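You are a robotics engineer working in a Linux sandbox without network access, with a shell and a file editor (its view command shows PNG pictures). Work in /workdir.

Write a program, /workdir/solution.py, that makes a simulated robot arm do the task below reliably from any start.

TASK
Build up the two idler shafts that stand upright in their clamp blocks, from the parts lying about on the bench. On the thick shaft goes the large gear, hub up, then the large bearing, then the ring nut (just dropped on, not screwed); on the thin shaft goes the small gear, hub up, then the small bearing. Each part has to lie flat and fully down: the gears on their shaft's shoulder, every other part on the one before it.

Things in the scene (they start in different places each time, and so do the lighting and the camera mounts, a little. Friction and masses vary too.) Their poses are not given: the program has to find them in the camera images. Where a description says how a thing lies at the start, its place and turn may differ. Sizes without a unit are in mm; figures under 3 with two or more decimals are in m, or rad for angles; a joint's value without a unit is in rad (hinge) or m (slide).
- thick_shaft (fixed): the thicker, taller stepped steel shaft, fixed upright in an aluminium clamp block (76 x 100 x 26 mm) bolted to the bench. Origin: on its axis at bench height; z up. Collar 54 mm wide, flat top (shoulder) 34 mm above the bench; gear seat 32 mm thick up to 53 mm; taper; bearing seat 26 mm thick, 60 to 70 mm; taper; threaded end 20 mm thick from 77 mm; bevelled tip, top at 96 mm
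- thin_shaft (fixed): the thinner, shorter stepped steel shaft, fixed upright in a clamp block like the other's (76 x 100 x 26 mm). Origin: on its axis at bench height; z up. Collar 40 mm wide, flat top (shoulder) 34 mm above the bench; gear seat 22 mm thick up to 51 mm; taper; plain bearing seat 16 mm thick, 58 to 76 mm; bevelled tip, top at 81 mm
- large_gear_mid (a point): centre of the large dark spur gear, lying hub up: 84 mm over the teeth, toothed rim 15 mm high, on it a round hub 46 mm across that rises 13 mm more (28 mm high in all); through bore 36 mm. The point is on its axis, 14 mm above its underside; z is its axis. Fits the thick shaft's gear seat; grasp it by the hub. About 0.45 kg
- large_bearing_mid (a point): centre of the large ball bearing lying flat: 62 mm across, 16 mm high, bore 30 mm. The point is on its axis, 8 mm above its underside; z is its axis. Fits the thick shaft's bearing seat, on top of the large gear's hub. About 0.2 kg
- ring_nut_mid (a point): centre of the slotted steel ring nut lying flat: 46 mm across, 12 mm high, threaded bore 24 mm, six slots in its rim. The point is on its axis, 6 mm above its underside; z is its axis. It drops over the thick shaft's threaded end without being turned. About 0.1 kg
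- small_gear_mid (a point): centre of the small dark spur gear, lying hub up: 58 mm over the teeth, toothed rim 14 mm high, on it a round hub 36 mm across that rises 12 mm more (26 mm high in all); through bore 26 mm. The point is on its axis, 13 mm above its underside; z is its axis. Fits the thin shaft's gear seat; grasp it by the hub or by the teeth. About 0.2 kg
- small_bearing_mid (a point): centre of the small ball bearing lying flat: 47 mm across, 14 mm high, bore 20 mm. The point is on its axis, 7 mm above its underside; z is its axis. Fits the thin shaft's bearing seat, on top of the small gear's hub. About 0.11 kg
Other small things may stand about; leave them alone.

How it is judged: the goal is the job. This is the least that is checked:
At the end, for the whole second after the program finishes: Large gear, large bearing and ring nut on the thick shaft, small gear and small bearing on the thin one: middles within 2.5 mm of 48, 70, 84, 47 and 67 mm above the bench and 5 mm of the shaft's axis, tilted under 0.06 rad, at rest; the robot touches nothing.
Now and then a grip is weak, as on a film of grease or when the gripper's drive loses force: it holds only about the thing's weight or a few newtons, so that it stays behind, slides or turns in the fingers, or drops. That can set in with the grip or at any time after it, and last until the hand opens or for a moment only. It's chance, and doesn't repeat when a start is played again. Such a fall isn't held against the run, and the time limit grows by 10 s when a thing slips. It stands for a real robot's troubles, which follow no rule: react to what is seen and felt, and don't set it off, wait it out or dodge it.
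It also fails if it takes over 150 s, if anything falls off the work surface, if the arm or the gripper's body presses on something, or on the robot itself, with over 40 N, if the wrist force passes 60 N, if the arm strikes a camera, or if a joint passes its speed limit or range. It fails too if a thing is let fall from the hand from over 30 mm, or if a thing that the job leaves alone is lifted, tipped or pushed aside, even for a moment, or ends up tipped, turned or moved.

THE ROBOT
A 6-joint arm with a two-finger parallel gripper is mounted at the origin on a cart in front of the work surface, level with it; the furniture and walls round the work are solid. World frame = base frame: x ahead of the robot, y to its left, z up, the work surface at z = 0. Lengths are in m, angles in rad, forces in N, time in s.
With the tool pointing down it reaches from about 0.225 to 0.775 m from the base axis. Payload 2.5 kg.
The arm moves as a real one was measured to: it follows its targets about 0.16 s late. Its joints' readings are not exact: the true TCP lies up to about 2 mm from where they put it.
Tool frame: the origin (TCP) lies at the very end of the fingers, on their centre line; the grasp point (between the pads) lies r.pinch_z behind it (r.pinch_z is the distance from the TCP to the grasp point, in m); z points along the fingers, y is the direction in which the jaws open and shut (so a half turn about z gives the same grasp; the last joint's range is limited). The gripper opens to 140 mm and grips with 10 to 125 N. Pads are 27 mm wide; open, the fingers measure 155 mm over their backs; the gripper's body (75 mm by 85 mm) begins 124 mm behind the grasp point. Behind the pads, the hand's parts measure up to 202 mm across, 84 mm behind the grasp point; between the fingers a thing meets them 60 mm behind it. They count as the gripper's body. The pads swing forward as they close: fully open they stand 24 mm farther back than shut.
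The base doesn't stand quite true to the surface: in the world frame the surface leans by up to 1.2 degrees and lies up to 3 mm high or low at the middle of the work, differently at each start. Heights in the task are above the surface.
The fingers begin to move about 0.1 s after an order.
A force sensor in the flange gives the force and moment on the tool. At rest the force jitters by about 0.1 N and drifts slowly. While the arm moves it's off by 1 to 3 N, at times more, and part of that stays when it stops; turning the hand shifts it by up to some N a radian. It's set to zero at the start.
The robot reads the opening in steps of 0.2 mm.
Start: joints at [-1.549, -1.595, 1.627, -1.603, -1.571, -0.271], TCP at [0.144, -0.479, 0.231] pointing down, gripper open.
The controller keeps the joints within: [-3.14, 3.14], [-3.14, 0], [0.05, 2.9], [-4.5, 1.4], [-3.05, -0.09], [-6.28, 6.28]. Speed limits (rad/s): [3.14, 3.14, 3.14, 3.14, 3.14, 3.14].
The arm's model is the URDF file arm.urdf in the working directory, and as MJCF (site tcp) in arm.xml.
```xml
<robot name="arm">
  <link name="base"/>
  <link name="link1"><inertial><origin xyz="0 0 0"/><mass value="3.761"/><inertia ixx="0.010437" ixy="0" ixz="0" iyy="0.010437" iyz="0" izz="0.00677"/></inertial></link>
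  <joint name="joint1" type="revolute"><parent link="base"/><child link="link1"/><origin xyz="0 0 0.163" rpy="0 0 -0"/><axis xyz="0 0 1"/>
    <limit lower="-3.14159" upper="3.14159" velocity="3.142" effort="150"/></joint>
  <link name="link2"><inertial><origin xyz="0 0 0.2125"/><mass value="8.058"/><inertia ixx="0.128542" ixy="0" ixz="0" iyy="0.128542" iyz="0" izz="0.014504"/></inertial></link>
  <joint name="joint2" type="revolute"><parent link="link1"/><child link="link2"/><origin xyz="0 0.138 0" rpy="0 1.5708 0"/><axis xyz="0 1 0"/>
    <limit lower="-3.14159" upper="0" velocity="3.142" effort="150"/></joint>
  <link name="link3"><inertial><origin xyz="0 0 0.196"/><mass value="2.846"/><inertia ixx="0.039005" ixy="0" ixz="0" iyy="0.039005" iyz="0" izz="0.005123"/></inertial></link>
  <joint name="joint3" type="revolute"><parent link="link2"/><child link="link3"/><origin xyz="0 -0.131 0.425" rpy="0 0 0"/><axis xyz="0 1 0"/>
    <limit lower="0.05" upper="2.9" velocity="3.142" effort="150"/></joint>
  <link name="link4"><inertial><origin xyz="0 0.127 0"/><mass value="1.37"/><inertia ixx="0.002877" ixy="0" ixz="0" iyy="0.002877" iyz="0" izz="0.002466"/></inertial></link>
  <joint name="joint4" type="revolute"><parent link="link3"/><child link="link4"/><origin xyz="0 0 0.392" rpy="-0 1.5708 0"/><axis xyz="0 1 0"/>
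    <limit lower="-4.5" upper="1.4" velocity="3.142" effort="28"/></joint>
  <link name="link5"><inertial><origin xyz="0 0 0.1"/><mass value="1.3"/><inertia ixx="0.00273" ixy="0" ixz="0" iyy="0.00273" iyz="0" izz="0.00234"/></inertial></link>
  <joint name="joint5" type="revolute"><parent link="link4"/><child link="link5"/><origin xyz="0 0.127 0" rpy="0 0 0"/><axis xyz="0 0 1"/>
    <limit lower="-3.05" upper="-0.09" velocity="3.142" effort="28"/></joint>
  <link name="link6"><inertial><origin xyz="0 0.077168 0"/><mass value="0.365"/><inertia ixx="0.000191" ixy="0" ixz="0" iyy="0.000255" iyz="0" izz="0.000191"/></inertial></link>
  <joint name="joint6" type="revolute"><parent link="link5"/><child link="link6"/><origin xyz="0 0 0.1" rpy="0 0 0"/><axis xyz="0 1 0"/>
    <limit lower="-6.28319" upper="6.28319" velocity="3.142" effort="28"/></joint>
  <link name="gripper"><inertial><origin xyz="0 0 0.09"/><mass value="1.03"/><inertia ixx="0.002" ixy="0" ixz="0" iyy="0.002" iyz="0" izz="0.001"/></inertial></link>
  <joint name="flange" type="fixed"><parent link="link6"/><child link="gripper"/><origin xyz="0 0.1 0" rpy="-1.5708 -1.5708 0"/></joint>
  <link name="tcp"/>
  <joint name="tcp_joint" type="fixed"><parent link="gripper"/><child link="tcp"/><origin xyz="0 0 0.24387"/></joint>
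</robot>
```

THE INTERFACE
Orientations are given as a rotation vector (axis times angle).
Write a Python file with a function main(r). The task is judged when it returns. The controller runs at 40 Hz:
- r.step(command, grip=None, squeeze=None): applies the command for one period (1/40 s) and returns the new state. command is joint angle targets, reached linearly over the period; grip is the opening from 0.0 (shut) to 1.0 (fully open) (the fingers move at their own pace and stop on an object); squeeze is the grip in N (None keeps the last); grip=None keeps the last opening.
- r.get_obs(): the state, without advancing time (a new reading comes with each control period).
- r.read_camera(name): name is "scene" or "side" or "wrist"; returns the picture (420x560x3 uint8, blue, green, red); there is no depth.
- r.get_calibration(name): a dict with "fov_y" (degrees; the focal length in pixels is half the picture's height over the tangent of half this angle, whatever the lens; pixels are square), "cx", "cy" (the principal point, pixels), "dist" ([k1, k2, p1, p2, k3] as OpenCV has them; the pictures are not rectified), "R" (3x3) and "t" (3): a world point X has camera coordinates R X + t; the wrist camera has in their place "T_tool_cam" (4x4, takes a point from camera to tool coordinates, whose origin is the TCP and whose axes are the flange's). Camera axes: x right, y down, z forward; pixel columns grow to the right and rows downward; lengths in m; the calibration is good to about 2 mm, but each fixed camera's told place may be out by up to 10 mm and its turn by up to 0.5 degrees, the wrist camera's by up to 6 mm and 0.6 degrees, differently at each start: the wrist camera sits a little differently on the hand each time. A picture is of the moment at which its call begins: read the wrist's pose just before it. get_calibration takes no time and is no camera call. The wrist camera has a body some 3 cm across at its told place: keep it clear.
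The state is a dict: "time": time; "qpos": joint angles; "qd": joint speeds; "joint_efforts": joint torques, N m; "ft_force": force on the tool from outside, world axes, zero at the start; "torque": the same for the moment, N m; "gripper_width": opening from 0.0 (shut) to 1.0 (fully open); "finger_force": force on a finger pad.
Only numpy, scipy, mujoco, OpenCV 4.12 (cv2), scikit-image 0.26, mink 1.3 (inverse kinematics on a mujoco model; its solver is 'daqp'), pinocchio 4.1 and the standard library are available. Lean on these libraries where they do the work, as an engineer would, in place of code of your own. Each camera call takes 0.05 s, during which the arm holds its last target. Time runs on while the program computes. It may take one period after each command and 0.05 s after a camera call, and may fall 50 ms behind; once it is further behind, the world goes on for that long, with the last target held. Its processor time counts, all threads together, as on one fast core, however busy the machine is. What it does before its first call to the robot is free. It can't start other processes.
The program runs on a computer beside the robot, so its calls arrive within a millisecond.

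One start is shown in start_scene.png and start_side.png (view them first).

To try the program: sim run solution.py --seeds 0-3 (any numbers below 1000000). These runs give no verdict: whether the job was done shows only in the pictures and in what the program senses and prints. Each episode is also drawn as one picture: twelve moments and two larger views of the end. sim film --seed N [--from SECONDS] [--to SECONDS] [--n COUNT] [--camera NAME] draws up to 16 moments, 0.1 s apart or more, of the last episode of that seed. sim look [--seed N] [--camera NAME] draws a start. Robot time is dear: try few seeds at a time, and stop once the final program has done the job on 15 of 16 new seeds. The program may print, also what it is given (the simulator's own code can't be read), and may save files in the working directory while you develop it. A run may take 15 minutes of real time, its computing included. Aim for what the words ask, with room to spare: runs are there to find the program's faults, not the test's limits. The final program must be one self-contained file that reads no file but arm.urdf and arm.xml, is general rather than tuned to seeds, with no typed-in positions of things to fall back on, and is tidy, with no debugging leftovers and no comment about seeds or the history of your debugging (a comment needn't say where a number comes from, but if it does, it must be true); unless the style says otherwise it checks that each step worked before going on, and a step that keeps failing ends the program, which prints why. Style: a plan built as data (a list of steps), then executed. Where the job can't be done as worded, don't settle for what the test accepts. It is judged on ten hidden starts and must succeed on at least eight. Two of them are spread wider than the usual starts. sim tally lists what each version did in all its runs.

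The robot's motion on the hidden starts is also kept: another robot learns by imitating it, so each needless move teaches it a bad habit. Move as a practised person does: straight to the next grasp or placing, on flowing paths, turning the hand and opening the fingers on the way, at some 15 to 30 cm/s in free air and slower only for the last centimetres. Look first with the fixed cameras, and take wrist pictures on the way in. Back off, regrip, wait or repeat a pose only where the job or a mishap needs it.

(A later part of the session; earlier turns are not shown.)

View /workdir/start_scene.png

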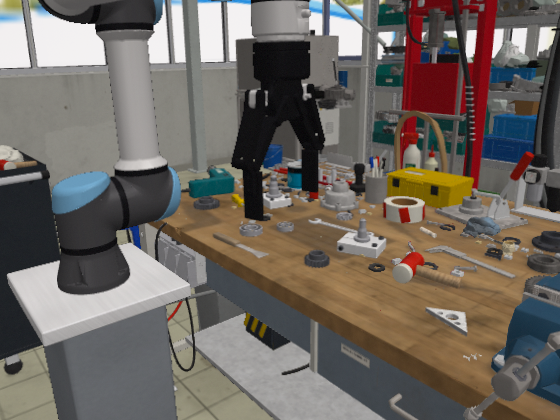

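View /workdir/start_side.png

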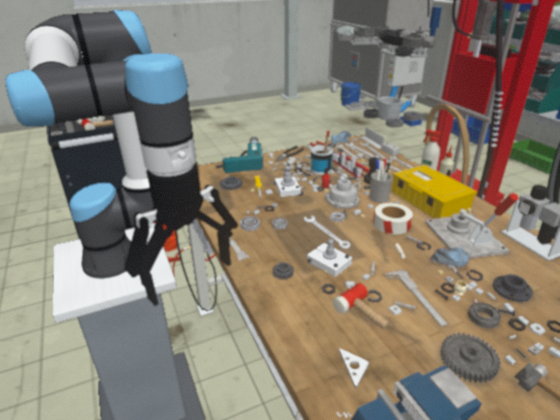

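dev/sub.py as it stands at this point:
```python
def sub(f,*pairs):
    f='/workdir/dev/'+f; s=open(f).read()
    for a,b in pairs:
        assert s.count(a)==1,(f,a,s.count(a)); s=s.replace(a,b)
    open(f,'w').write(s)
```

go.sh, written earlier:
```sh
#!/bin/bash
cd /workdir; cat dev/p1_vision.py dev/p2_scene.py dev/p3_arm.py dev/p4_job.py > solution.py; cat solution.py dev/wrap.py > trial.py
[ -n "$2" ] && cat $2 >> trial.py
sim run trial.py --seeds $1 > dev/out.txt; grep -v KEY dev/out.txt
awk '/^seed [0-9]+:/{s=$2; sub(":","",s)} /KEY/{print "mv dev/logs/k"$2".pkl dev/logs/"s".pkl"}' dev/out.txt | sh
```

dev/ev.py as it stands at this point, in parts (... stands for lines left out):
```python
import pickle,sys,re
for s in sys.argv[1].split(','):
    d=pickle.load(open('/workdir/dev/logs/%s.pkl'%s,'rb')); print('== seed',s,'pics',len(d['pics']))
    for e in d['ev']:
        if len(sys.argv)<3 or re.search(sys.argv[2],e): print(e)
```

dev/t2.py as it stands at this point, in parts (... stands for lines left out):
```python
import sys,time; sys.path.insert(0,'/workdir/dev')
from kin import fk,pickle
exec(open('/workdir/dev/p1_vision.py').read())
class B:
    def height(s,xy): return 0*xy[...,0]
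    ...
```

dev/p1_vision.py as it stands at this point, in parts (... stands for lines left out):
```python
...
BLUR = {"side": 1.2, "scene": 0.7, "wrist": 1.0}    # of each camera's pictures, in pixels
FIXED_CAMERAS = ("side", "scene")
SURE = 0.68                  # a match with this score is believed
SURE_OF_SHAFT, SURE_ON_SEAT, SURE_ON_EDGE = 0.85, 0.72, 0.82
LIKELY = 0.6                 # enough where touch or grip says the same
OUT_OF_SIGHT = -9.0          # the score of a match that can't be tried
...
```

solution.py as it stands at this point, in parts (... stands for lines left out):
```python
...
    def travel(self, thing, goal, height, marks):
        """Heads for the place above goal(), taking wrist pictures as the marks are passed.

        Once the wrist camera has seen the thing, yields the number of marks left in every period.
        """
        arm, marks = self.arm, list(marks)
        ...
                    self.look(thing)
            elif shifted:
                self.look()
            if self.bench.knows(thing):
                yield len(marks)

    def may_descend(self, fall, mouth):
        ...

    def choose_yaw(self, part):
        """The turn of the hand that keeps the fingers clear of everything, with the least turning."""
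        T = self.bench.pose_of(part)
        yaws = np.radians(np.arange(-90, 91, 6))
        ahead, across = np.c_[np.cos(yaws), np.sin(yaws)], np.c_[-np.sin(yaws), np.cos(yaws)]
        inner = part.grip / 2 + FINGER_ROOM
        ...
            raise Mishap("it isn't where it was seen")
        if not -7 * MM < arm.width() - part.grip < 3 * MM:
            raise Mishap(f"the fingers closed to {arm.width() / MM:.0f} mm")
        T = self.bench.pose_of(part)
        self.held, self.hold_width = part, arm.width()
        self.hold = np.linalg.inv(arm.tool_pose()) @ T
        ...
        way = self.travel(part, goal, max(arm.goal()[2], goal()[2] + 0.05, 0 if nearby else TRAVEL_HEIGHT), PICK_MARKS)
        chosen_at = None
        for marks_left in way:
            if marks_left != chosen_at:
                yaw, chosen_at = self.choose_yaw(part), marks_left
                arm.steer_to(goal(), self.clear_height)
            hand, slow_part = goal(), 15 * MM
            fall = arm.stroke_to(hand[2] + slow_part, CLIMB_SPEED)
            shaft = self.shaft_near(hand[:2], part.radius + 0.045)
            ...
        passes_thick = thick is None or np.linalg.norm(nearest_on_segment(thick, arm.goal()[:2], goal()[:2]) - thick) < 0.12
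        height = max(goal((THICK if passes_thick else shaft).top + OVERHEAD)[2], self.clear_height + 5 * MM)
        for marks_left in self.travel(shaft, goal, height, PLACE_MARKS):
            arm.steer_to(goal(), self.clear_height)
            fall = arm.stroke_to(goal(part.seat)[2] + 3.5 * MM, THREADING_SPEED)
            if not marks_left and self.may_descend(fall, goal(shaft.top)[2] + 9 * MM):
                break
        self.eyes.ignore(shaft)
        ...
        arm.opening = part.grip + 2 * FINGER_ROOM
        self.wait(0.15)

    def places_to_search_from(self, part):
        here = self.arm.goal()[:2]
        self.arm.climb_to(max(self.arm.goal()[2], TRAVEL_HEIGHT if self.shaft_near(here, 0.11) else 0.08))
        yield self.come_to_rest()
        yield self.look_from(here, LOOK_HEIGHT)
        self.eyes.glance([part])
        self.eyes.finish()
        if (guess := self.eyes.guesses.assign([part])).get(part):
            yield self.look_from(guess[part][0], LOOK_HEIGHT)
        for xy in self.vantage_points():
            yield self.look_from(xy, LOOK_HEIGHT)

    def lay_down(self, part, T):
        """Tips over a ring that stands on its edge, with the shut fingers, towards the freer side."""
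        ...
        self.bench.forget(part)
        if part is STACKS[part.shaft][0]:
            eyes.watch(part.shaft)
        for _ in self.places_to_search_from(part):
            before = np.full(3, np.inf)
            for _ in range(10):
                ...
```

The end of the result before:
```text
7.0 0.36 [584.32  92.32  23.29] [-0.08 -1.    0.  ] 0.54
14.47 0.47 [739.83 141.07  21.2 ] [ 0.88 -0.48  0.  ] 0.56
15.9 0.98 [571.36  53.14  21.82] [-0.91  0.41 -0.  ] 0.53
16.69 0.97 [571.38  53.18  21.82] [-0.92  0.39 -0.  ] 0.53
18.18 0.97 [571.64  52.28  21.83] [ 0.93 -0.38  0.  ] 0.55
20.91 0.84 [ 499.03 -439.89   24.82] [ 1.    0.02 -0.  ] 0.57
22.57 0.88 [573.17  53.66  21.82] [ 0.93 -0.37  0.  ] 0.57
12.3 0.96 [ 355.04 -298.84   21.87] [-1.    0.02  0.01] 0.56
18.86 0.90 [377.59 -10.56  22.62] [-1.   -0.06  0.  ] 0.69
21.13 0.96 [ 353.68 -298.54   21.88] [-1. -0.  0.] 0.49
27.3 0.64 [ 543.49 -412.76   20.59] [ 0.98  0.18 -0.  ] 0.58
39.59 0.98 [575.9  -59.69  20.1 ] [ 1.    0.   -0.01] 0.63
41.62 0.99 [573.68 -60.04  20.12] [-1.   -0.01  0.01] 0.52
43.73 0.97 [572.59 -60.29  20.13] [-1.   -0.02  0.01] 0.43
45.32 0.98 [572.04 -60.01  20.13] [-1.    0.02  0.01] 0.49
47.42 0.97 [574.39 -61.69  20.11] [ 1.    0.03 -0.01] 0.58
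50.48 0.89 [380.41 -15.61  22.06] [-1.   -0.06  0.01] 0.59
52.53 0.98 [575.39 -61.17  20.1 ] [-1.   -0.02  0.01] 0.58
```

```bash
cd /workdir; python3 - <<'E'
import sys,re; sys.path.insert(0,'/workdir/dev')
from sub import sub
sub('p1_vision.py',("0.85, 0.72, 0.82","0.85, 0.72, 0.93"))
sub('p4_job.py',
("        Once the wrist camera has seen the thing, yields the number of marks left in every period.","        Yields in every period: the number of marks left, or None until the wrist camera has seen the thing."),
("""            if self.bench.knows(thing):
                yield len(marks)""","""            yield len(marks) if self.bench.knows(thing) else None"""),
("if not marks_left and self.may_descend","if marks_left == 0 and self.may_descend"),
("""            arm.steer_to(goal(), self.clear_height)
            fall = arm.stroke_to(goal(part.seat)""","""            if marks_left != 0:
                continue
            arm.steer_to(goal(), self.clear_height)
            fall = arm.stroke_to(goal(part.seat)"""),
("if marks_left == 0 and self.may_descend","if self.may_descend"),
("""            if marks_left != chosen_at:""","""            if marks_left is None:
                continue
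            if marks_left != chosen_at:"""),
("""            next(way)
""","""            if next(way) is None or np.linalg.norm(goal()[:2] - hand[:2]) > 0.012:
                raise Mishap("it isn't where it was seen")
"""),
("""        T = self.bench.pose_of(part)
        self.held, self.hold_width""","""        if arm.state["finger_force"] < SQUEEZE / 3:
            raise Mishap("the grip is weak")
        T = self.bench.pose_of(part)
        self.held, self.hold_width"""),
('''    def places_to_search_from(self, part):
        here = self.arm.goal()[:2]
        self.arm.climb_to(max(self.arm.goal()[2], TRAVEL_HEIGHT if self.shaft_near(here, 0.11) else 0.08))
        yield self.come_to_rest()
        yield self.look_from(here, LOOK_HEIGHT)
        self.eyes.glance([part])
        self.eyes.finish()
        if (guess := self.eyes.guesses.assign([part])).get(part):
            yield self.look_from(guess[part][0], LOOK_HEIGHT)
        for xy in self.vantage_points():
            yield self.look_from(xy, LOOK_HEIGHT)
''','''    def search_tour(self, part):
        """Moves to ever farther places from which to look for a part, and yields at each."""
        here = self.arm.goal()[:2]
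        self.arm.climb_to(max(self.arm.goal()[2], TRAVEL_HEIGHT if self.shaft_near(here, 0.11) else 0.08))
        self.come_to_rest()
        yield
        self.look_from(here, LOOK_HEIGHT)
        yield
        self.eyes.glance([part])
        self.eyes.finish()
        guessed = [xy for xy, _ in self.eyes.guesses.assign([part]).values()]
        for xy in itertools.chain(guessed, self.vantage_points()):
            self.look_from(xy, LOOK_HEIGHT)
            yield
'''),("self.places_to_search_from(part)","self.search_tour(part)"))
E
cat dev/p1_vision.py dev/p2_scene.py dev/p3_arm.py dev/p4_job.py > solution.py; wc -l solution.py; sed -n 1,440p solution.py
```

```bash
cd /workdir; dev/go.sh 14-19; python3 dev/ev.py 14,15,16,17,18,19 'search|SEAT|LOOK|PUT|EASE|CONF|REJ|state|GRIP'
```

```text
1592 solution.py
"""Builds up two idler shafts from the gears, bearings and ring nut lying on the bench.

The fixed cameras give a first guess of where things lie. Wrist pictures, taken on the way,
are matched with drawings of the things and merged by a Kalman filter, which also learns the
bench's lean and the wrist camera's mount. The job is a list of steps; each is checked by
grip, touch or sight, and a part that slips is looked for and fetched again.
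"""
import copy
import itertools
import os
from collections import deque, namedtuple
from dataclasses import dataclass, replace

import cv2
import mink
import mujoco
import numpy as np
from scipy.optimize import linear_sum_assignment

cv2.setNumThreads(1)

MM = 1e-3
UP = np.array([0.0, 0.0, 1.0])
ROWS, COLUMNS = 420, 560
REACH = (0.24, 0.77)         # from the base axis
BLUR = {"side": 1.2, "scene": 0.7, "wrist": 1.0}    # of each camera's pictures, in pixels
FIXED_CAMERAS = ("side", "scene")
SURE = 0.68                  # a match with this score is believed
SURE_OF_SHAFT, SURE_ON_SEAT, SURE_ON_EDGE = 0.85, 0.72, 0.93
LIKELY = 0.6                 # enough where touch or grip says the same
OUT_OF_SIGHT = -9.0          # the score of a match that can't be tried
CELL = 3 * MM                # of the grid over the part of the bench that is searched
GRID = np.stack(np.meshgrid(np.arange(0.27, 0.8, CELL), np.arange(-0.6, 0.52, CELL), indexing="ij"), -1)


# ------------------------------------------------------------------ the things

@dataclass(frozen=True, eq=False)
class Shaft:
    name: str
    top: float
    layers: tuple


@dataclass(frozen=True, eq=False)
class Part:
    name: str
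    shaft: Shaft
    seat: float      # height of its underside when it is in place
    height: float
    radius: float
    bore: float
    grip: float      # width where it is held
    ledge: float     # height, above its underside, of what lies under the fingertips
    layers: tuple


# A drawing is a tuple of layers, the uppermost first. A layer is a piece of a cone:
# (lower z, upper z, lower radius, upper radius, shade), in mm; the bench's shade is 1.
STEEL, STEEL_SIDE, DARK, DARK_SIDE, BLACK, ALUMINIUM = 1.6, 0.95, 0.78, 0.42, 0.35, 2.05
TEETH = None                  # half tooth, half gap


def face(z, radius, shade):
    return (z, z, radius, radius, shade)


def wall(low, high, radius, shade):
    return (low, high, radius, radius, shade)


def gear_layers(bore, hub, root, tip, rim, height):
    return (face(height, bore, DARK_SIDE), face(height, hub - 0.5, DARK),
            wall(rim, height, hub, DARK_SIDE), face(rim, root, DARK),
            wall(0, rim, root + 1.2, DARK_SIDE), wall(0, rim, tip - 0.4, TEETH))


def bearing_layers(bore, inner, outer, radius, height):
    return (face(height, bore + 0.6, STEEL_SIDE), face(height, inner, STEEL),
            face(height, outer, DARK), face(height, radius - 0.6, STEEL),
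            wall(0, height, radius, STEEL_SIDE))


THICK = Shaft("thick shaft", 96 * MM, (
    face(96, 2, 0.9), face(96, 4.5, STEEL), (90, 96, 10, 4.5, 1.25), wall(77, 90, 10, 0.8),
    (70, 77, 13, 10, 1.1), wall(60, 70, 13, STEEL_SIDE), (53, 60, 16, 13, 1.1),
    wall(34, 53, 16, STEEL_SIDE), face(34, 26.5, STEEL), wall(26, 34, 27, STEEL_SIDE)))
THIN = Shaft("thin shaft", 81 * MM, (
    face(81, 1.6, 0.9), face(81, 3.5, STEEL), (76, 81, 8, 3.5, 1.25), wall(58, 76, 8, STEEL_SIDE),
    (51, 58, 11, 8, 1.1), wall(34, 51, 11, STEEL_SIDE), face(34, 19.5, STEEL),
    wall(26, 34, 20, STEEL_SIDE)))
BLOCK = (49.7, 37.7, 26)      # half length, half width and height of a clamp block's top, mm
BOLT = (40, 26, 6.2)          # place and radius of its two bolts, mm
BLOCK_POINTS = np.array(list(itertools.product(np.linspace(-50, 50, 11), np.linspace(-38, 38, 9), [26]))) * MM

LARGE_GEAR = Part("large gear", THICK, 34 * MM, 28 * MM, 42 * MM, 18 * MM, 46 * MM, 15 * MM,
                  gear_layers(18, 23, 36.8, 42, 15, 28))
LARGE_BEARING = Part("large bearing", THICK, 62 * MM, 16 * MM, 31 * MM, 15 * MM, 62 * MM, 0.0,
                     bearing_layers(15, 19.2, 26.8, 31, 16))
RING_NUT = Part("ring nut", THICK, 78 * MM, 12 * MM, 23 * MM, 12 * MM, 46 * MM, 0.0,
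                (face(12, 12, STEEL_SIDE), face(12, 13.3, 1.2), face(12, 19.3, STEEL),
                 face(12, 22.5, 1.2), wall(0, 12, 22.5, 1.1)))
SMALL_GEAR = Part("small gear", THIN, 34 * MM, 26 * MM, 29 * MM, 13 * MM, 36 * MM, 14 * MM,
                  gear_layers(13, 18, 23.8, 29, 14, 26))
SMALL_BEARING = Part("small bearing", THIN, 60 * MM, 14 * MM, 23.5 * MM, 10 * MM, 47 * MM, 0.0,
                     bearing_layers(10, 13.6, 19.8, 23.5, 14))
STACKS = {THICK: (LARGE_GEAR, LARGE_BEARING, RING_NUT), THIN: (SMALL_GEAR, SMALL_BEARING)}
PARTS = STACKS[THICK] + STACKS[THIN]
THINGS = (THICK, THIN) + PARTS


class Failure(Exception):
    """The job can't go on; the message says why."""


# ------------------------------------------------------------------ geometry

def pose(position, rotation=np.eye(3)):
    T = np.eye(4)
    T[:3, :3], T[:3, 3] = rotation, position
    return T


def turn(vector):
    return cv2.Rodrigues(np.asarray(vector, float))[0]


def apply(T, points):
    return np.asarray(points) @ T[:3, :3].T + T[:3, 3]


def upright(axis, yaw=0.0):
    """The rotation that turns by yaw about z and then leans z onto axis."""
    side = np.array([-axis[1], axis[0], 0.0])
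    sine = np.linalg.norm(side)
    return turn(side * np.arctan2(sine, axis[2]) / max(sine, 1e-9)) @ turn(UP * yaw)


def angle_between(a, b):
    return np.arccos(np.clip(a @ b, -1, 1))


def cylinder(radius, height):
    return np.array([(radius * np.cos(a), radius * np.sin(a), z) for a in np.arange(16) * np.pi / 8 for z in (0, height)])


def nearest_on_segment(point, a, b):
    return a + (b - a) * np.clip((point - a) @ (b - a) / max((b - a) @ (b - a), 1e-12), 0, 1)


def within_reach(xy):
    distance = np.linalg.norm(xy)
    return xy * np.clip(distance, REACH[0] + 0.05, REACH[1] - 0.07) / distance


JAW_SPAN = 140 * MM
PAD_HALF_WIDTH = 13.5 * MM
PAD_THICKNESS = 7.5 * MM


def pad_retreat(opening):
    """How far behind the TCP the fingertips stand: they swing on links about 100 mm long."""
    return np.sqrt(0.1 ** 2 - 0.005 ** 2) - np.sqrt(0.1 ** 2 - (opening / 2 - 0.005) ** 2)


# ------------------------------------------------------------------ pictures

class Lens:
    def __init__(self, calibration, blur):
        self.focal = ROWS / 2 / np.tan(np.radians(calibration["fov_y"]) / 2)
        self.centre = np.array([calibration["cx"], calibration["cy"]])
        self.k1 = calibration["dist"][0]
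        self.blur = blur
        matrix = np.array([[self.focal, 0, self.centre[0]], [0, self.focal, self.centre[1]], [0, 0, 1]])
        pixels = np.indices((COLUMNS, ROWS), np.float32).T.reshape(-1, 1, 2)
        flat = cv2.undistortPoints(pixels, matrix, np.asarray(calibration["dist"], float))
        self.rays = np.dstack([flat.reshape(ROWS, COLUMNS, 2), np.ones((ROWS, COLUMNS), np.float32)])

    def project(self, points):
        flat = points[..., :2] / np.maximum(points[..., 2:], 1e-3)
        square = np.minimum(flat[..., :1] ** 2 + flat[..., 1:] ** 2, 4)
        return flat * (1 + self.k1 * square) * self.focal + self.centre


WOOD = np.array([1.0, 0.62], np.float32)    # the bench's brightness and redness, as scaled here


class Picture:
    """A picture, kept as brightness and redness, both relative to the bench's wood."""

    def __init__(self, image, lens, camera):
        self.lens, self.camera = lens, camera
        self.usable = np.ones((ROWS, COLUMNS), np.uint8)
        self.backdrop = []       # known things that may show behind a part: (thing, pose)
        blue, green, red = image[::5, ::5].reshape(-1, 3).T.astype(float)
        wood = (red > 1.08 * green) & (green > 1.12 * blue) & (red < 1.6 * green) & (green < 2.2 * blue)
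        bright = (blue + green + red) / 3
        level = np.percentile(bright[wood], 65) if wood.sum() > 200 else 110.0
        mix = np.array([[1 / 3, 1 / 3, 1 / 3], [-1, 0, 1]]) / level
        self.values = cv2.transform(image.astype(np.float32), mix)

    def copy(self):
        twin = copy.copy(self)
        twin.usable = self.usable.copy()
        return twin

    def pixels(self, points):
        return self.lens.project((np.asarray(points) - self.camera[:3, 3]) @ self.camera[:3, :3])

    def hide(self, points):
        """Leaves out whatever lies behind the convex hull of some points."""
        hull = cv2.convexHull(np.clip(self.pixels(points), -5000, 5000).astype(np.int32))
        cv2.fillConvexPoly(self.usable, hull, 0)

    def hide_cylinder(self, T, radius, height):
        self.hide(apply(T, cylinder(radius, height)))

    def top_view(self, points):
        """The values at a grid of world points, and which of them are in sight."""
        where = self.pixels(points).astype(np.float32)
        seen = cv2.remap(self.usable, where, None, cv2.INTER_NEAREST)
        return cv2.remap(self.values, where, None, cv2.INTER_LINEAR), seen > 0


class WristPicture(Picture):
    """read is the tool's pose by the joints' readings, and drift its change per second."""

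    def __init__(self, image, lens, read, drift, opening, bench):
        self.read, self.drift = read, drift
        self.tool = bench.tool_in(self)
        super().__init__(image, lens, self.tool @ bench.mount())
        self.hide_hand(opening)

    def hide_hand(self, opening):
        tip, inner = -pad_retreat(opening), opening / 2
        pad = [(x, inner + y, tip + z) for x in (-0.015, 0.015)
               for y, z in ((-0.001, 0.001), (0.009, 0.001), (-0.001, -0.07), (0.017, -0.07))]
        knuckle = [(x, inner + y, tip + z) for x in (-0.1, 0.016) for y, z in ((-0.002, -0.066), (0.024, -0.066))]
        link = [(x, inner + 0.04, tip - 0.07) for x in (-0.1, 0.009)]
        pivot = [(x, y, -0.165) for x in (-0.1, 0.017) for y in (0.012, 0.056)]
        for side, solid in itertools.product((1, -1), (pad, knuckle + link + pivot)):
            self.hide(apply(self.tool, np.array(solid) * (1, side, 1)))
        self.usable[350:] = 0


# ------------------------------------------------------------------ matching drawings to pictures

Match = namedtuple("Match", "pose score")


def box_distance(x, y, half_x, half_y):
    return np.maximum(np.abs(x) - half_x, np.abs(y) - half_y)


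def outline_distances(thing, T, camera, rays):
    """For each layer and ray, how far (mm) the ray passes outside that layer and those above."""
    eye = ((camera[:3, 3] - T[:3, 3]) @ T[:3, :3] / MM).astype(np.float32)
    d = (T[:3, :3].T @ camera[:3, :3]).astype(np.float32) @ rays
    sx, sy = d[:2] / np.copysign(np.maximum(np.abs(d[2]), 2e-3), d[2])
    x, y = eye[0] - eye[2] * sx, eye[1] - eye[2] * sy
    rows = [layer[:4] for layer in thing.layers]
    if isinstance(thing, Part):
        rows.insert(0, (0, 0, thing.bore / MM, thing.bore / MM))
    low, high, r_low, r_high = np.array(rows, np.float32).T[..., None]
    taper = (r_high - r_low) / np.maximum(high - low, 1e-3)
    slope2 = sx * sx + sy * sy + 1e-9
    miss = np.abs(x * sy - y * sx) / slope2
    z = -(x * sx + y * sy) / slope2 + taper * miss / np.sqrt(np.maximum(slope2 - taper ** 2, 1e-8))
    z = np.minimum(np.maximum(z, low), high)
    px, py = x + z * sx, y + z * sy
    square = px * px + py * py + 1e-6
    foreshortening = np.sqrt(1 + (px * sx + py * sy) ** 2 / square)
    out = (np.sqrt(square) - r_low - taper * (z - low)) / foreshortening
    if isinstance(thing, Part):
        out[0] = np.maximum(out[0], out[1])      # where the ray goes right through the bore
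    else:
        half_x, half_y, top = BLOCK
        px, py = x + top * sx, y + top * sy
        bolts = np.hypot(px - BOLT[0], np.abs(py) - BOLT[1]) - BOLT[2]
        slit = box_distance(px + half_x / 2, py, half_x / 2, 1.3)
        levels = np.linspace(0, top, 8, dtype=np.float32)[:, None]
        slices = np.maximum((np.abs(x + levels * sx) - half_x) / np.sqrt(1 + sx * sx),
                            (np.abs(y + levels * sy) - half_y) / np.sqrt(1 + sy * sy))
        out = np.vstack([out, np.minimum(bolts, slit), slices[-1], slices.min(0)])
    return np.minimum.accumulate(out)


def colours_of(thing):
    """Each layer's brightness and redness, and how much of the background shows through it."""
    shades = [layer[4] for layer in thing.layers]
    if isinstance(thing, Part):
        rows = [(0, 0, 1)] + [(0.2, -0.03, 0.55) if shade is TEETH else (shade, -0.06, 0) for shade in shades]
    else:
        rows = [(shade, -0.05, 0) for shade in shades + [BLACK, ALUMINIUM, 1.1]]
    rows = np.array(rows, np.float32)
    return rows[:, :2], rows[:, 2]


def layer_shares(thing, T, camera, rays, softness):
    """The share that each layer, and last the background, has in each ray."""
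    covered = 0.5 - 0.5 * np.tanh(outline_distances(thing, T, camera, rays) / np.float32(softness))
    return np.vstack([covered[:1], covered[1:] - covered[:-1], 1 - covered[-1]])


def render(things, camera, rays, softness):
    """The usual colours along some rays, for (thing, pose) pairs listed from the bottom up."""
    drawn = np.tile(WOOD, (rays.shape[1], 1))
    for thing, T in things:
        shares = layer_shares(thing, T, camera, rays, softness)
        colours, clear = colours_of(thing)
        drawn = shares[:-1].T @ colours + (clear @ shares[:-1] + shares[-1])[:, None] * drawn
    return drawn


def centre_of(thing):
    """The point of a thing that a match fixes best, in its own frame."""
    return UP * (0.8 * thing.height if isinstance(thing, Part) else 0.032)


def hull_of(thing):
    if isinstance(thing, Part):
        return cylinder(thing.radius, thing.height)
    x, y, z = np.array(BLOCK) * MM
    return np.vstack([list(itertools.product((-x, x), (-y, y), (0, z))), cylinder(0.01, thing.top)])


class Patch:
    """The pixels on and around a thing's expected place."""

    SECTORS = 10

    def __init__(self, picture, thing, T, count, smoothing=0.0):
        self.thing, self.camera = thing, picture.camera
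        lens = picture.lens
        centre = apply(T, centre_of(thing))
        self.pixel_size = np.linalg.norm(centre - self.camera[:3, 3]) / lens.focal / MM
        self.softness = 1.2 * np.hypot(lens.blur, smoothing) * self.pixel_size
        margin = 4.5 + 1.5 * smoothing
        corners = picture.pixels(apply(T, hull_of(thing)))
        (u0, v0), (u1, v1) = np.clip([corners.min(0) - margin, corners.max(0) + margin], 0, (COLUMNS, ROWS)).astype(int)
        self.share = 0.0
        if min(u1 - u0, v1 - v0) < 6:
            return
        stride = max(1, round(np.sqrt(0.6 * (u1 - u0) * (v1 - v0) / count)))
        values = picture.values[v0:v1, u0:u1]
        if smoothing:
            values = cv2.GaussianBlur(values, (0, 0), smoothing)
        window = np.s_[v0:v1:stride, u0:u1:stride]
        rays = np.ascontiguousarray(lens.rays[window].reshape(-1, 3).T)
        near = outline_distances(thing, T, self.camera, rays)[-1] < margin * self.pixel_size
        keep = near & (picture.usable[window].ravel() > 0)
        if keep.sum() < 40:
            return
        in_frame = (u1 - u0) * (v1 - v0) / np.prod(np.ptp(corners, axis=0) + 2 * margin)
        self.share = in_frame * keep.sum() / near.sum()
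        self.rays, self.values = rays[:, keep], values[::stride, ::stride].reshape(-1, 2)[keep]
        middle = (centre - self.camera[:3, 3]) @ self.camera[:3, :3]
        bearing = np.arctan2(self.rays[1] - middle[1] / middle[2], self.rays[0] - middle[0] / middle[2])
        apart = (bearing * self.SECTORS / (2 * np.pi) - np.arange(self.SECTORS)[:, None]) % self.SECTORS
        self.sectors = np.maximum(1 - np.minimum(apart, self.SECTORS - apart), 0).astype(np.float32)
        self.colours, self.clear = colours_of(thing)
        behind = [(other, place) for other, place in picture.backdrop
                  if isinstance(thing, Part) and np.linalg.norm(place[:2, 3] - T[:2, 3]) < 0.16]
        self.backdrop = render(behind, self.camera, self.rays, self.softness)

    def draw(self, T):
        """The usual look at the pose T, and the share of each layer and background sector in it."""
        shares = layer_shares(self.thing, T, self.camera, self.rays, self.softness)
        layers, outside = shares[:-1], shares[-1]
        drawn = layers.T @ self.colours + (self.clear @ layers + outside)[:, None] * self.backdrop
        return drawn, np.vstack([layers, outside * self.sectors])

    def improve(self, T, freedoms):
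        """One Gauss-Newton step on the pose; freedoms are rows (shift, turn) in the thing's frame.

        The light is unknown, so every layer and sector gets a tint, fitted along with the pose.
        """
        drawn, shares = self.draw(T)
        weights = np.ones(len(drawn), np.float32)
        for _ in range(2):
            weighted = shares * weights
            fit = np.linalg.inv(weighted @ shares.T + 0.5 * np.eye(len(shares))).astype(np.float32) @ weighted
            tints = fit @ (self.values - drawn)
            painted = drawn + shares.T @ tints
            error = self.values - painted
            weights = 1 / (1 + (error ** 2).sum(1) / np.float32(0.2 ** 2))
        centre = pose(centre_of(self.thing))

        def moved(change):
            return T @ centre @ pose(change[:3], turn(change[3:])) @ np.linalg.inv(centre)

        nudges = freedoms * np.repeat([1, 1 / 0.03], 3) * 0.2 * self.softness * MM
        slopes = np.array([look + parts.T @ tints - painted for look, parts in map(self.draw, map(moved, nudges))])
        slopes -= shares.T @ (fit @ slopes)
        J, W = slopes.reshape(len(nudges), -1), np.repeat(weights, 2)
        step = np.linalg.solve((J * W) @ J.T + 1e-4 * np.eye(len(J)), (J * W) @ error.ravel())
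        step *= min(1.15, 40 / max(np.abs(step).max(), 1e-9))
        return moved(step @ nudges)

    def likeness(self, T):
        """How well the drawing explains the pixels: 1 at best, 0 if the backdrop alone does better."""
        drawn, shares = self.draw(T)
        solid = (1 - self.clear) @ shares[:-self.SECTORS]
        weights = 0.35 + 0.65 * solid

        def agreement(look):
            look, seen = (a - weights @ a / weights.sum() for a in (look, self.values))
            return weights @ (look * seen).sum(1) / np.sqrt((weights @ look ** 2).sum() * (weights @ seen ** 2).sum() + 1e-9)

        if agreement(self.backdrop) > agreement(drawn):
            return 0.0
        bright, red = np.abs(solid @ (self.values - drawn)) / (solid @ drawn[:, 0] + 1e-9, solid.sum() + 1e-9)
        return agreement(drawn) - 0.5 * max(bright - 0.2, 0) - max(red - 0.15, 0)


SLIDE, RISE, TILT, SPIN = np.eye(6)[:2], np.eye(6)[2:3], np.eye(6)[3:5], np.eye(6)[5:]
ON_EDGE = np.eye(6)[[0, 2, 4]]      # how a ring that stands on its edge, y up, can be shifted and turned
LEANS = [np.array([0.45 * np.cos(a), 0.45 * np.sin(a), 0.893]) for a in np.arange(5) * 2 * np.pi / 5]


def match(picture, thing, T, freedoms=(SLIDE, RISE), rough=False, least_share=0.5):
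    """Moves a thing's drawing from the pose T until it fits the picture."""
    spin = [SPIN] if isinstance(thing, Shaft) else []
    stages = [(1.5, 400, [SLIDE], 2)] if rough else []
    for smoothing, count, free, steps in stages + [(0.0, 1500, freedoms, 3)]:
        patch = Patch(picture, thing, T, count, smoothing)
        if patch.share < least_share:
            return Match(T, OUT_OF_SIGHT)
        for _ in range(steps):
            T = patch.improve(T, np.vstack([*free, *spin]))
    return Match(T, patch.likeness(T))


def best_yaw(picture, shaft, T):
    """Turns a shaft's block, in coarse steps, to where it fits the picture best."""
    turns = [T @ pose(np.zeros(3), turn(UP * yaw)) for yaw in np.arange(12) * np.pi / 6]
    patch = Patch(picture, shaft, T, 500, 1.0)
    return max(turns, key=patch.likeness) if patch.share else T
```

```text
seed 14: ran (34.96 s, 1.31 s of it while the program computed)
  peaks (forces smoothed over 0.04 s; joint_speed as a share of its limit): {'wrist_N': 9.88, 'joint_speed': 0.32}
  printed:
    22.5 s, place ring nut: it slipped out of the fingers
    Both shafts are built up.
seed 15: ran (32.51 s, 0.48 s of it while the program computed)
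  peaks (forces smoothed over 0.04 s; joint_speed as a share of its limit): {'wrist_N': 14.48, 'joint_speed': 0.34}
  printed:
    Both shafts are built up.
seed 16: ran (32.37 s, 0.47 s of it while the program computed)
  peaks (forces smoothed over 0.04 s; joint_speed as a share of its limit): {'wrist_N': 11.31, 'joint_speed': 0.54}
  printed:
    Both shafts are built up.
seed 17: ran (35.09 s, 0.52 s of it while the program computed)
  peaks (forces smoothed over 0.04 s; joint_speed as a share of its limit): {'wrist_N': 9.24, 'joint_speed': 0.33}
  printed:
    20.8 s, place ring nut: it slipped out of the fingers
    Both shafts are built up.
seed 18: ran (30.56 s, 0.51 s of it while the program computed)
  peaks (forces smoothed over 0.04 s; joint_speed as a share of its limit): {'wrist_N': 18.11, 'joint_speed': 0.28}
  printed:
    Both shafts are built up.
seed 19: ran (32.25 s, 0.47 s of it while the program computed)
  peaks (forces smoothed over 0.04 s; joint_speed as a share of its limit): {'wrist_N': 8.12, 'joint_speed': 0.29}
  printed:
    Both shafts are built up.
seed 14 drawn, picture: /workdir/pics/film_39_14.png
seed 15 drawn, picture: /workdir/pics/film_39_15.png
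seed 16 drawn, picture: /workdir/pics/film_39_16.png
seed 17 drawn, picture: /workdir/pics/film_39_17.png
seed 18 drawn, picture: /workdir/pics/film_39_18.png
seed 19 drawn, picture: /workdir/pics/film_39_19.png
6 run
== seed 14 pics 43
  4.67 GRIP small gear [-0.17  0.   16.69] w 34.4 ff 23.51 yaw 0.0 F [-1.49 -0.24  5.17]
  7.07 SEAT small gear True dz 4.56 F [-0.65 -0.32  5.63]
 10.32 GRIP large gear [-0.38  0.   16.81] w 43.85 ff 23.49 yaw 0.0 F [-1.02 -0.29  5.98]
 14.39 SEAT large gear True dz 1.65 F [-2.83  1.47 10.77]
 16.97 GRIP large bearing [-0.28  0.    0.04] w 61.99 ff 23.36 yaw 0.0 F [0.01 0.12 7.88]
 19.54 SEAT large bearing True dz 0.73 F [-1.15  0.11  6.46]
 22.07 GRIP ring nut [0.04 0.   1.9 ] w 44.98 ff 23.74 yaw 0.0 F [0.16 0.33 4.37]
 23.02 search ring nut 0.84 [ 498.43 -361.69    6.59] [-0.06  0.04]
 23.54 search ring nut 0.84 [ 498.68 -361.7     7.01] [-0.07  0.04]
 25.38 GRIP ring nut [-0.32  0.    1.57] w 42.71 ff 24.33 yaw 0.0 F [-0.37  0.14  1.26]
 27.83 SEAT ring nut True dz 0.19 F [-1.74  0.46  5.32]
 29.96 GRIP small bearing [-0.18  0.    1.83] w 46.31 ff 24.06 yaw 0.0 F [ 0.07 -1.17  3.36]
 32.73 SEAT small bearing True dz -1.07 F [-1.62  0.19  8.12]
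 33.66 state [ 2.57 -2.47  3.08 -1.49 -2.82 -9.48 -2.26  5.71 -5.68  0.13]
== seed 15 pics 39
  4.73 GRIP large gear [-0.43  0.   16.4 ] w 44.79 ff 23.64 yaw 0.0 F [-0.99 -1.95  5.29]
  7.23 SEAT large gear True dz 4.38 F [-3.9  -1.84 13.23]
 10.13 GRIP small gear [-0.09  0.   16.46] w 34.21 ff 23.52 yaw 0.0 F [-0.2  -0.87  4.92]
 14.36 SEAT small gear True dz -0.21 F [-2.23  1.07  7.59]
 16.86 GRIP large bearing [-0.09  0.    0.15] w 59.16 ff 24.22 yaw 0.0 F [0.1  0.83 4.9 ]
 20.51 SEAT large bearing True dz 0.42 F [-1.74 -0.73  8.44]
 22.96 GRIP small bearing [-0.14  0.    1.75] w 45.36 ff 24.23 yaw 0.0 F [-0.69  0.4   3.96]
 25.31 SEAT small bearing True dz -0.47 F [-1.34 -0.08  5.04]
 27.66 GRIP ring nut [-0.1   0.    1.85] w 45.17 ff 23.36 yaw 0.0 F [-1.16 -0.13  6.02]
 30.41 SEAT ring nut True dz 0.21 F [-1.84 -0.38  7.33]
 31.21 state [ -2.16   4.03   5.08  -1.95   8.34 -10.01  -4.44   2.68  14.2   12.45]
== seed 16 pics 39
  4.17 GRIP large gear [-0.48  0.   16.55] w 43.85 ff 23.78 yaw 0.0 F [-1.08 -0.01  4.43]
  7.24 SEAT large gear True dz 0.26 F [-2.78  1.22  9.23]
  9.69 GRIP small gear [-0.17  0.   16.45] w 33.26 ff 23.81 yaw 0.0 F [-1.53  0.64  5.61]
 13.37 SEAT small gear True dz 0.54 F [-3.22 -0.29 10.13]
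 15.69 GRIP large bearing [-0.2  0.   0. ] w 61.99 ff 23.61 yaw -0.84 F [-1.64 -1.08  7.57]
 19.67 SEAT large bearing True dz -0.18 F [-1.79  1.37  8.32]
 21.99 GRIP small bearing [-0.19  0.    1.72] w 46.31 ff 23.47 yaw 0.0 F [-0.82  0.77  5.92]
 25.02 SEAT small bearing True dz 0.53 F [-1.94 -0.6   6.56]
 27.12 GRIP ring nut [-0.22  0.    1.72] w 43.28 ff 23.56 yaw 0.0 F [-0.97  0.5   5.68]
 30.24 SEAT ring nut True dz -0.11 F [-1.57  0.67  8.06]
 31.07 state [  2.47   0.68   4.87   5.03   2.59 -10.7    0.09  -6.67  -9.2    0.07]
== seed 17 pics 44
  2.73 GRIP large gear [ 0.16  0.   16.27] w 44.6 ff 23.6 yaw 0.0 F [-1.33  1.26  6.05]
  7.33 SEAT large gear True dz -0.05 F [-2.37  0.4   7.74]
  9.78 GRIP large bearing [-0.32  0.    0.07] w 59.16 ff 23.79 yaw 0.0 F [-0.04 -0.19  6.38]
 12.31 SEAT large bearing True dz 0.05 F [-0.8  0.3  4.9]
 15.08 GRIP small gear [-0.24  0.   16.56] w 33.08 ff 24.18 yaw 0.0 F [0.05 1.2  3.43]
 17.81 SEAT small gear True dz 0.09 F [-2.09  0.95 10.74]
 20.43 GRIP ring nut [-0.31  0.    1.77] w 44.79 ff 23.21 yaw 0.0 F [-1.14  0.63  6.57]
 21.51 search ring nut 0.89 [413.6  -85.16  -1.83] [ 0.01 -0.02]
 21.66 search ring nut 0.9 [413.59 -85.19  -1.96] [ 0.01 -0.02]
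 23.11 GRIP ring nut [-0.17  0.    1.77] w 42.71 ff 24.26 yaw 0.0 F [-1.17 -0.47  5.67]
 26.13 SEAT ring nut True dz -0.16 F [-1.25 -0.53  7.13]
 29.01 GRIP small bearing [-0.22  0.    1.69] w 46.31 ff 23.3 yaw 0.0 F [-1.01 -0.88  6.99]
 32.81 SEAT small bearing True dz 0.87 F [-0.7   0.56  6.11]
 33.73 state [ -3.6    0.41   6.51   5.46  -1.4  -14.53  -1.36   2.29  16.82  -0.42]
== seed 18 pics 39
  3.28 GRIP small gear [-0.94  0.   16.17] w 34.4 ff 23.58 yaw 0.0 F [-0.74 -0.3   3.22]
  7.66 SEAT small gear True dz 0.96 F [-2.36 -0.11  9.88]
  9.91 GRIP small bearing [-0.31  0.    1.89] w 46.49 ff 23.57 yaw -0.21 F [-1.24 -0.35  5.62]
 11.91 SEAT small bearing True dz 0.28 F [-1.58 -0.79  8.13]
 14.16 GRIP large gear [-0.28  0.   16.82] w 45.36 ff 23.34 yaw 0.0 F [-2.11  0.38  5.39]
 17.93 SEAT large gear True dz 0.23 F [-2.23  1.77  8.77]
 20.73 GRIP large bearing [-0.24  0.    0.04] w 60.29 ff 24.12 yaw 0.0 F [-0.56 -0.2   4.88]
 23.63 SEAT large bearing True dz -0.1 F [-1.45  0.73  8.77]
 26.08 GRIP ring nut [-0.3   0.    1.84] w 45.17 ff 23.32 yaw 0.0 F [-1.32  0.44  5.92]
 28.46 SEAT ring nut True dz 0.18 F [-0.78  0.73  6.78]
 29.26 state [  3.58  -1.81   6.3    2.08  -1.1  -13.86  -1.    13.15   2.98   5.44]
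== seed 19 pics 39
  4.00 GRIP large gear [-1.13  0.   16.97] w 45.17 ff 23.27 yaw 0.0 F [-1.93  0.26  5.65]
  7.12 SEAT large gear True dz 1.06 F [-1.43  0.63  8.44]
  9.57 GRIP large bearing [-0.31  0.   -0.02] w 59.91 ff 24.38 yaw 0.0 F [-0.35 -0.12  4.54]
 12.10 SEAT large bearing True dz 0.07 F [-1.79  0.93  7.47]
 14.47 GRIP small gear [-0.1   0.   16.59] w 34.4 ff 23.5 yaw 0.0 F [-0.56  0.24  5.24]
 17.52 SEAT small gear True dz 0.44 F [-2.47 -0.19  7.92]
 20.68 GRIP ring nut [-0.32  0.    1.78] w 42.71 ff 24.04 yaw 0.0 F [-0.78  0.2   4.92]
 24.20 SEAT ring nut True dz 1.21 F [-0.44  0.8   4.32]
 26.62 GRIP small bearing [-0.09  0.    1.8 ] w 45.36 ff 23.35 yaw 0.0 F [-0.22  1.18  5.87]
 30.05 SEAT small bearing True dz 0.65 F [-1.43 -0.29  6.86]
 30.95 state [  1.89   1.69   2.46   0.97  -6.88 -16.14  -2.06   6.85  10.48  10.72]
```

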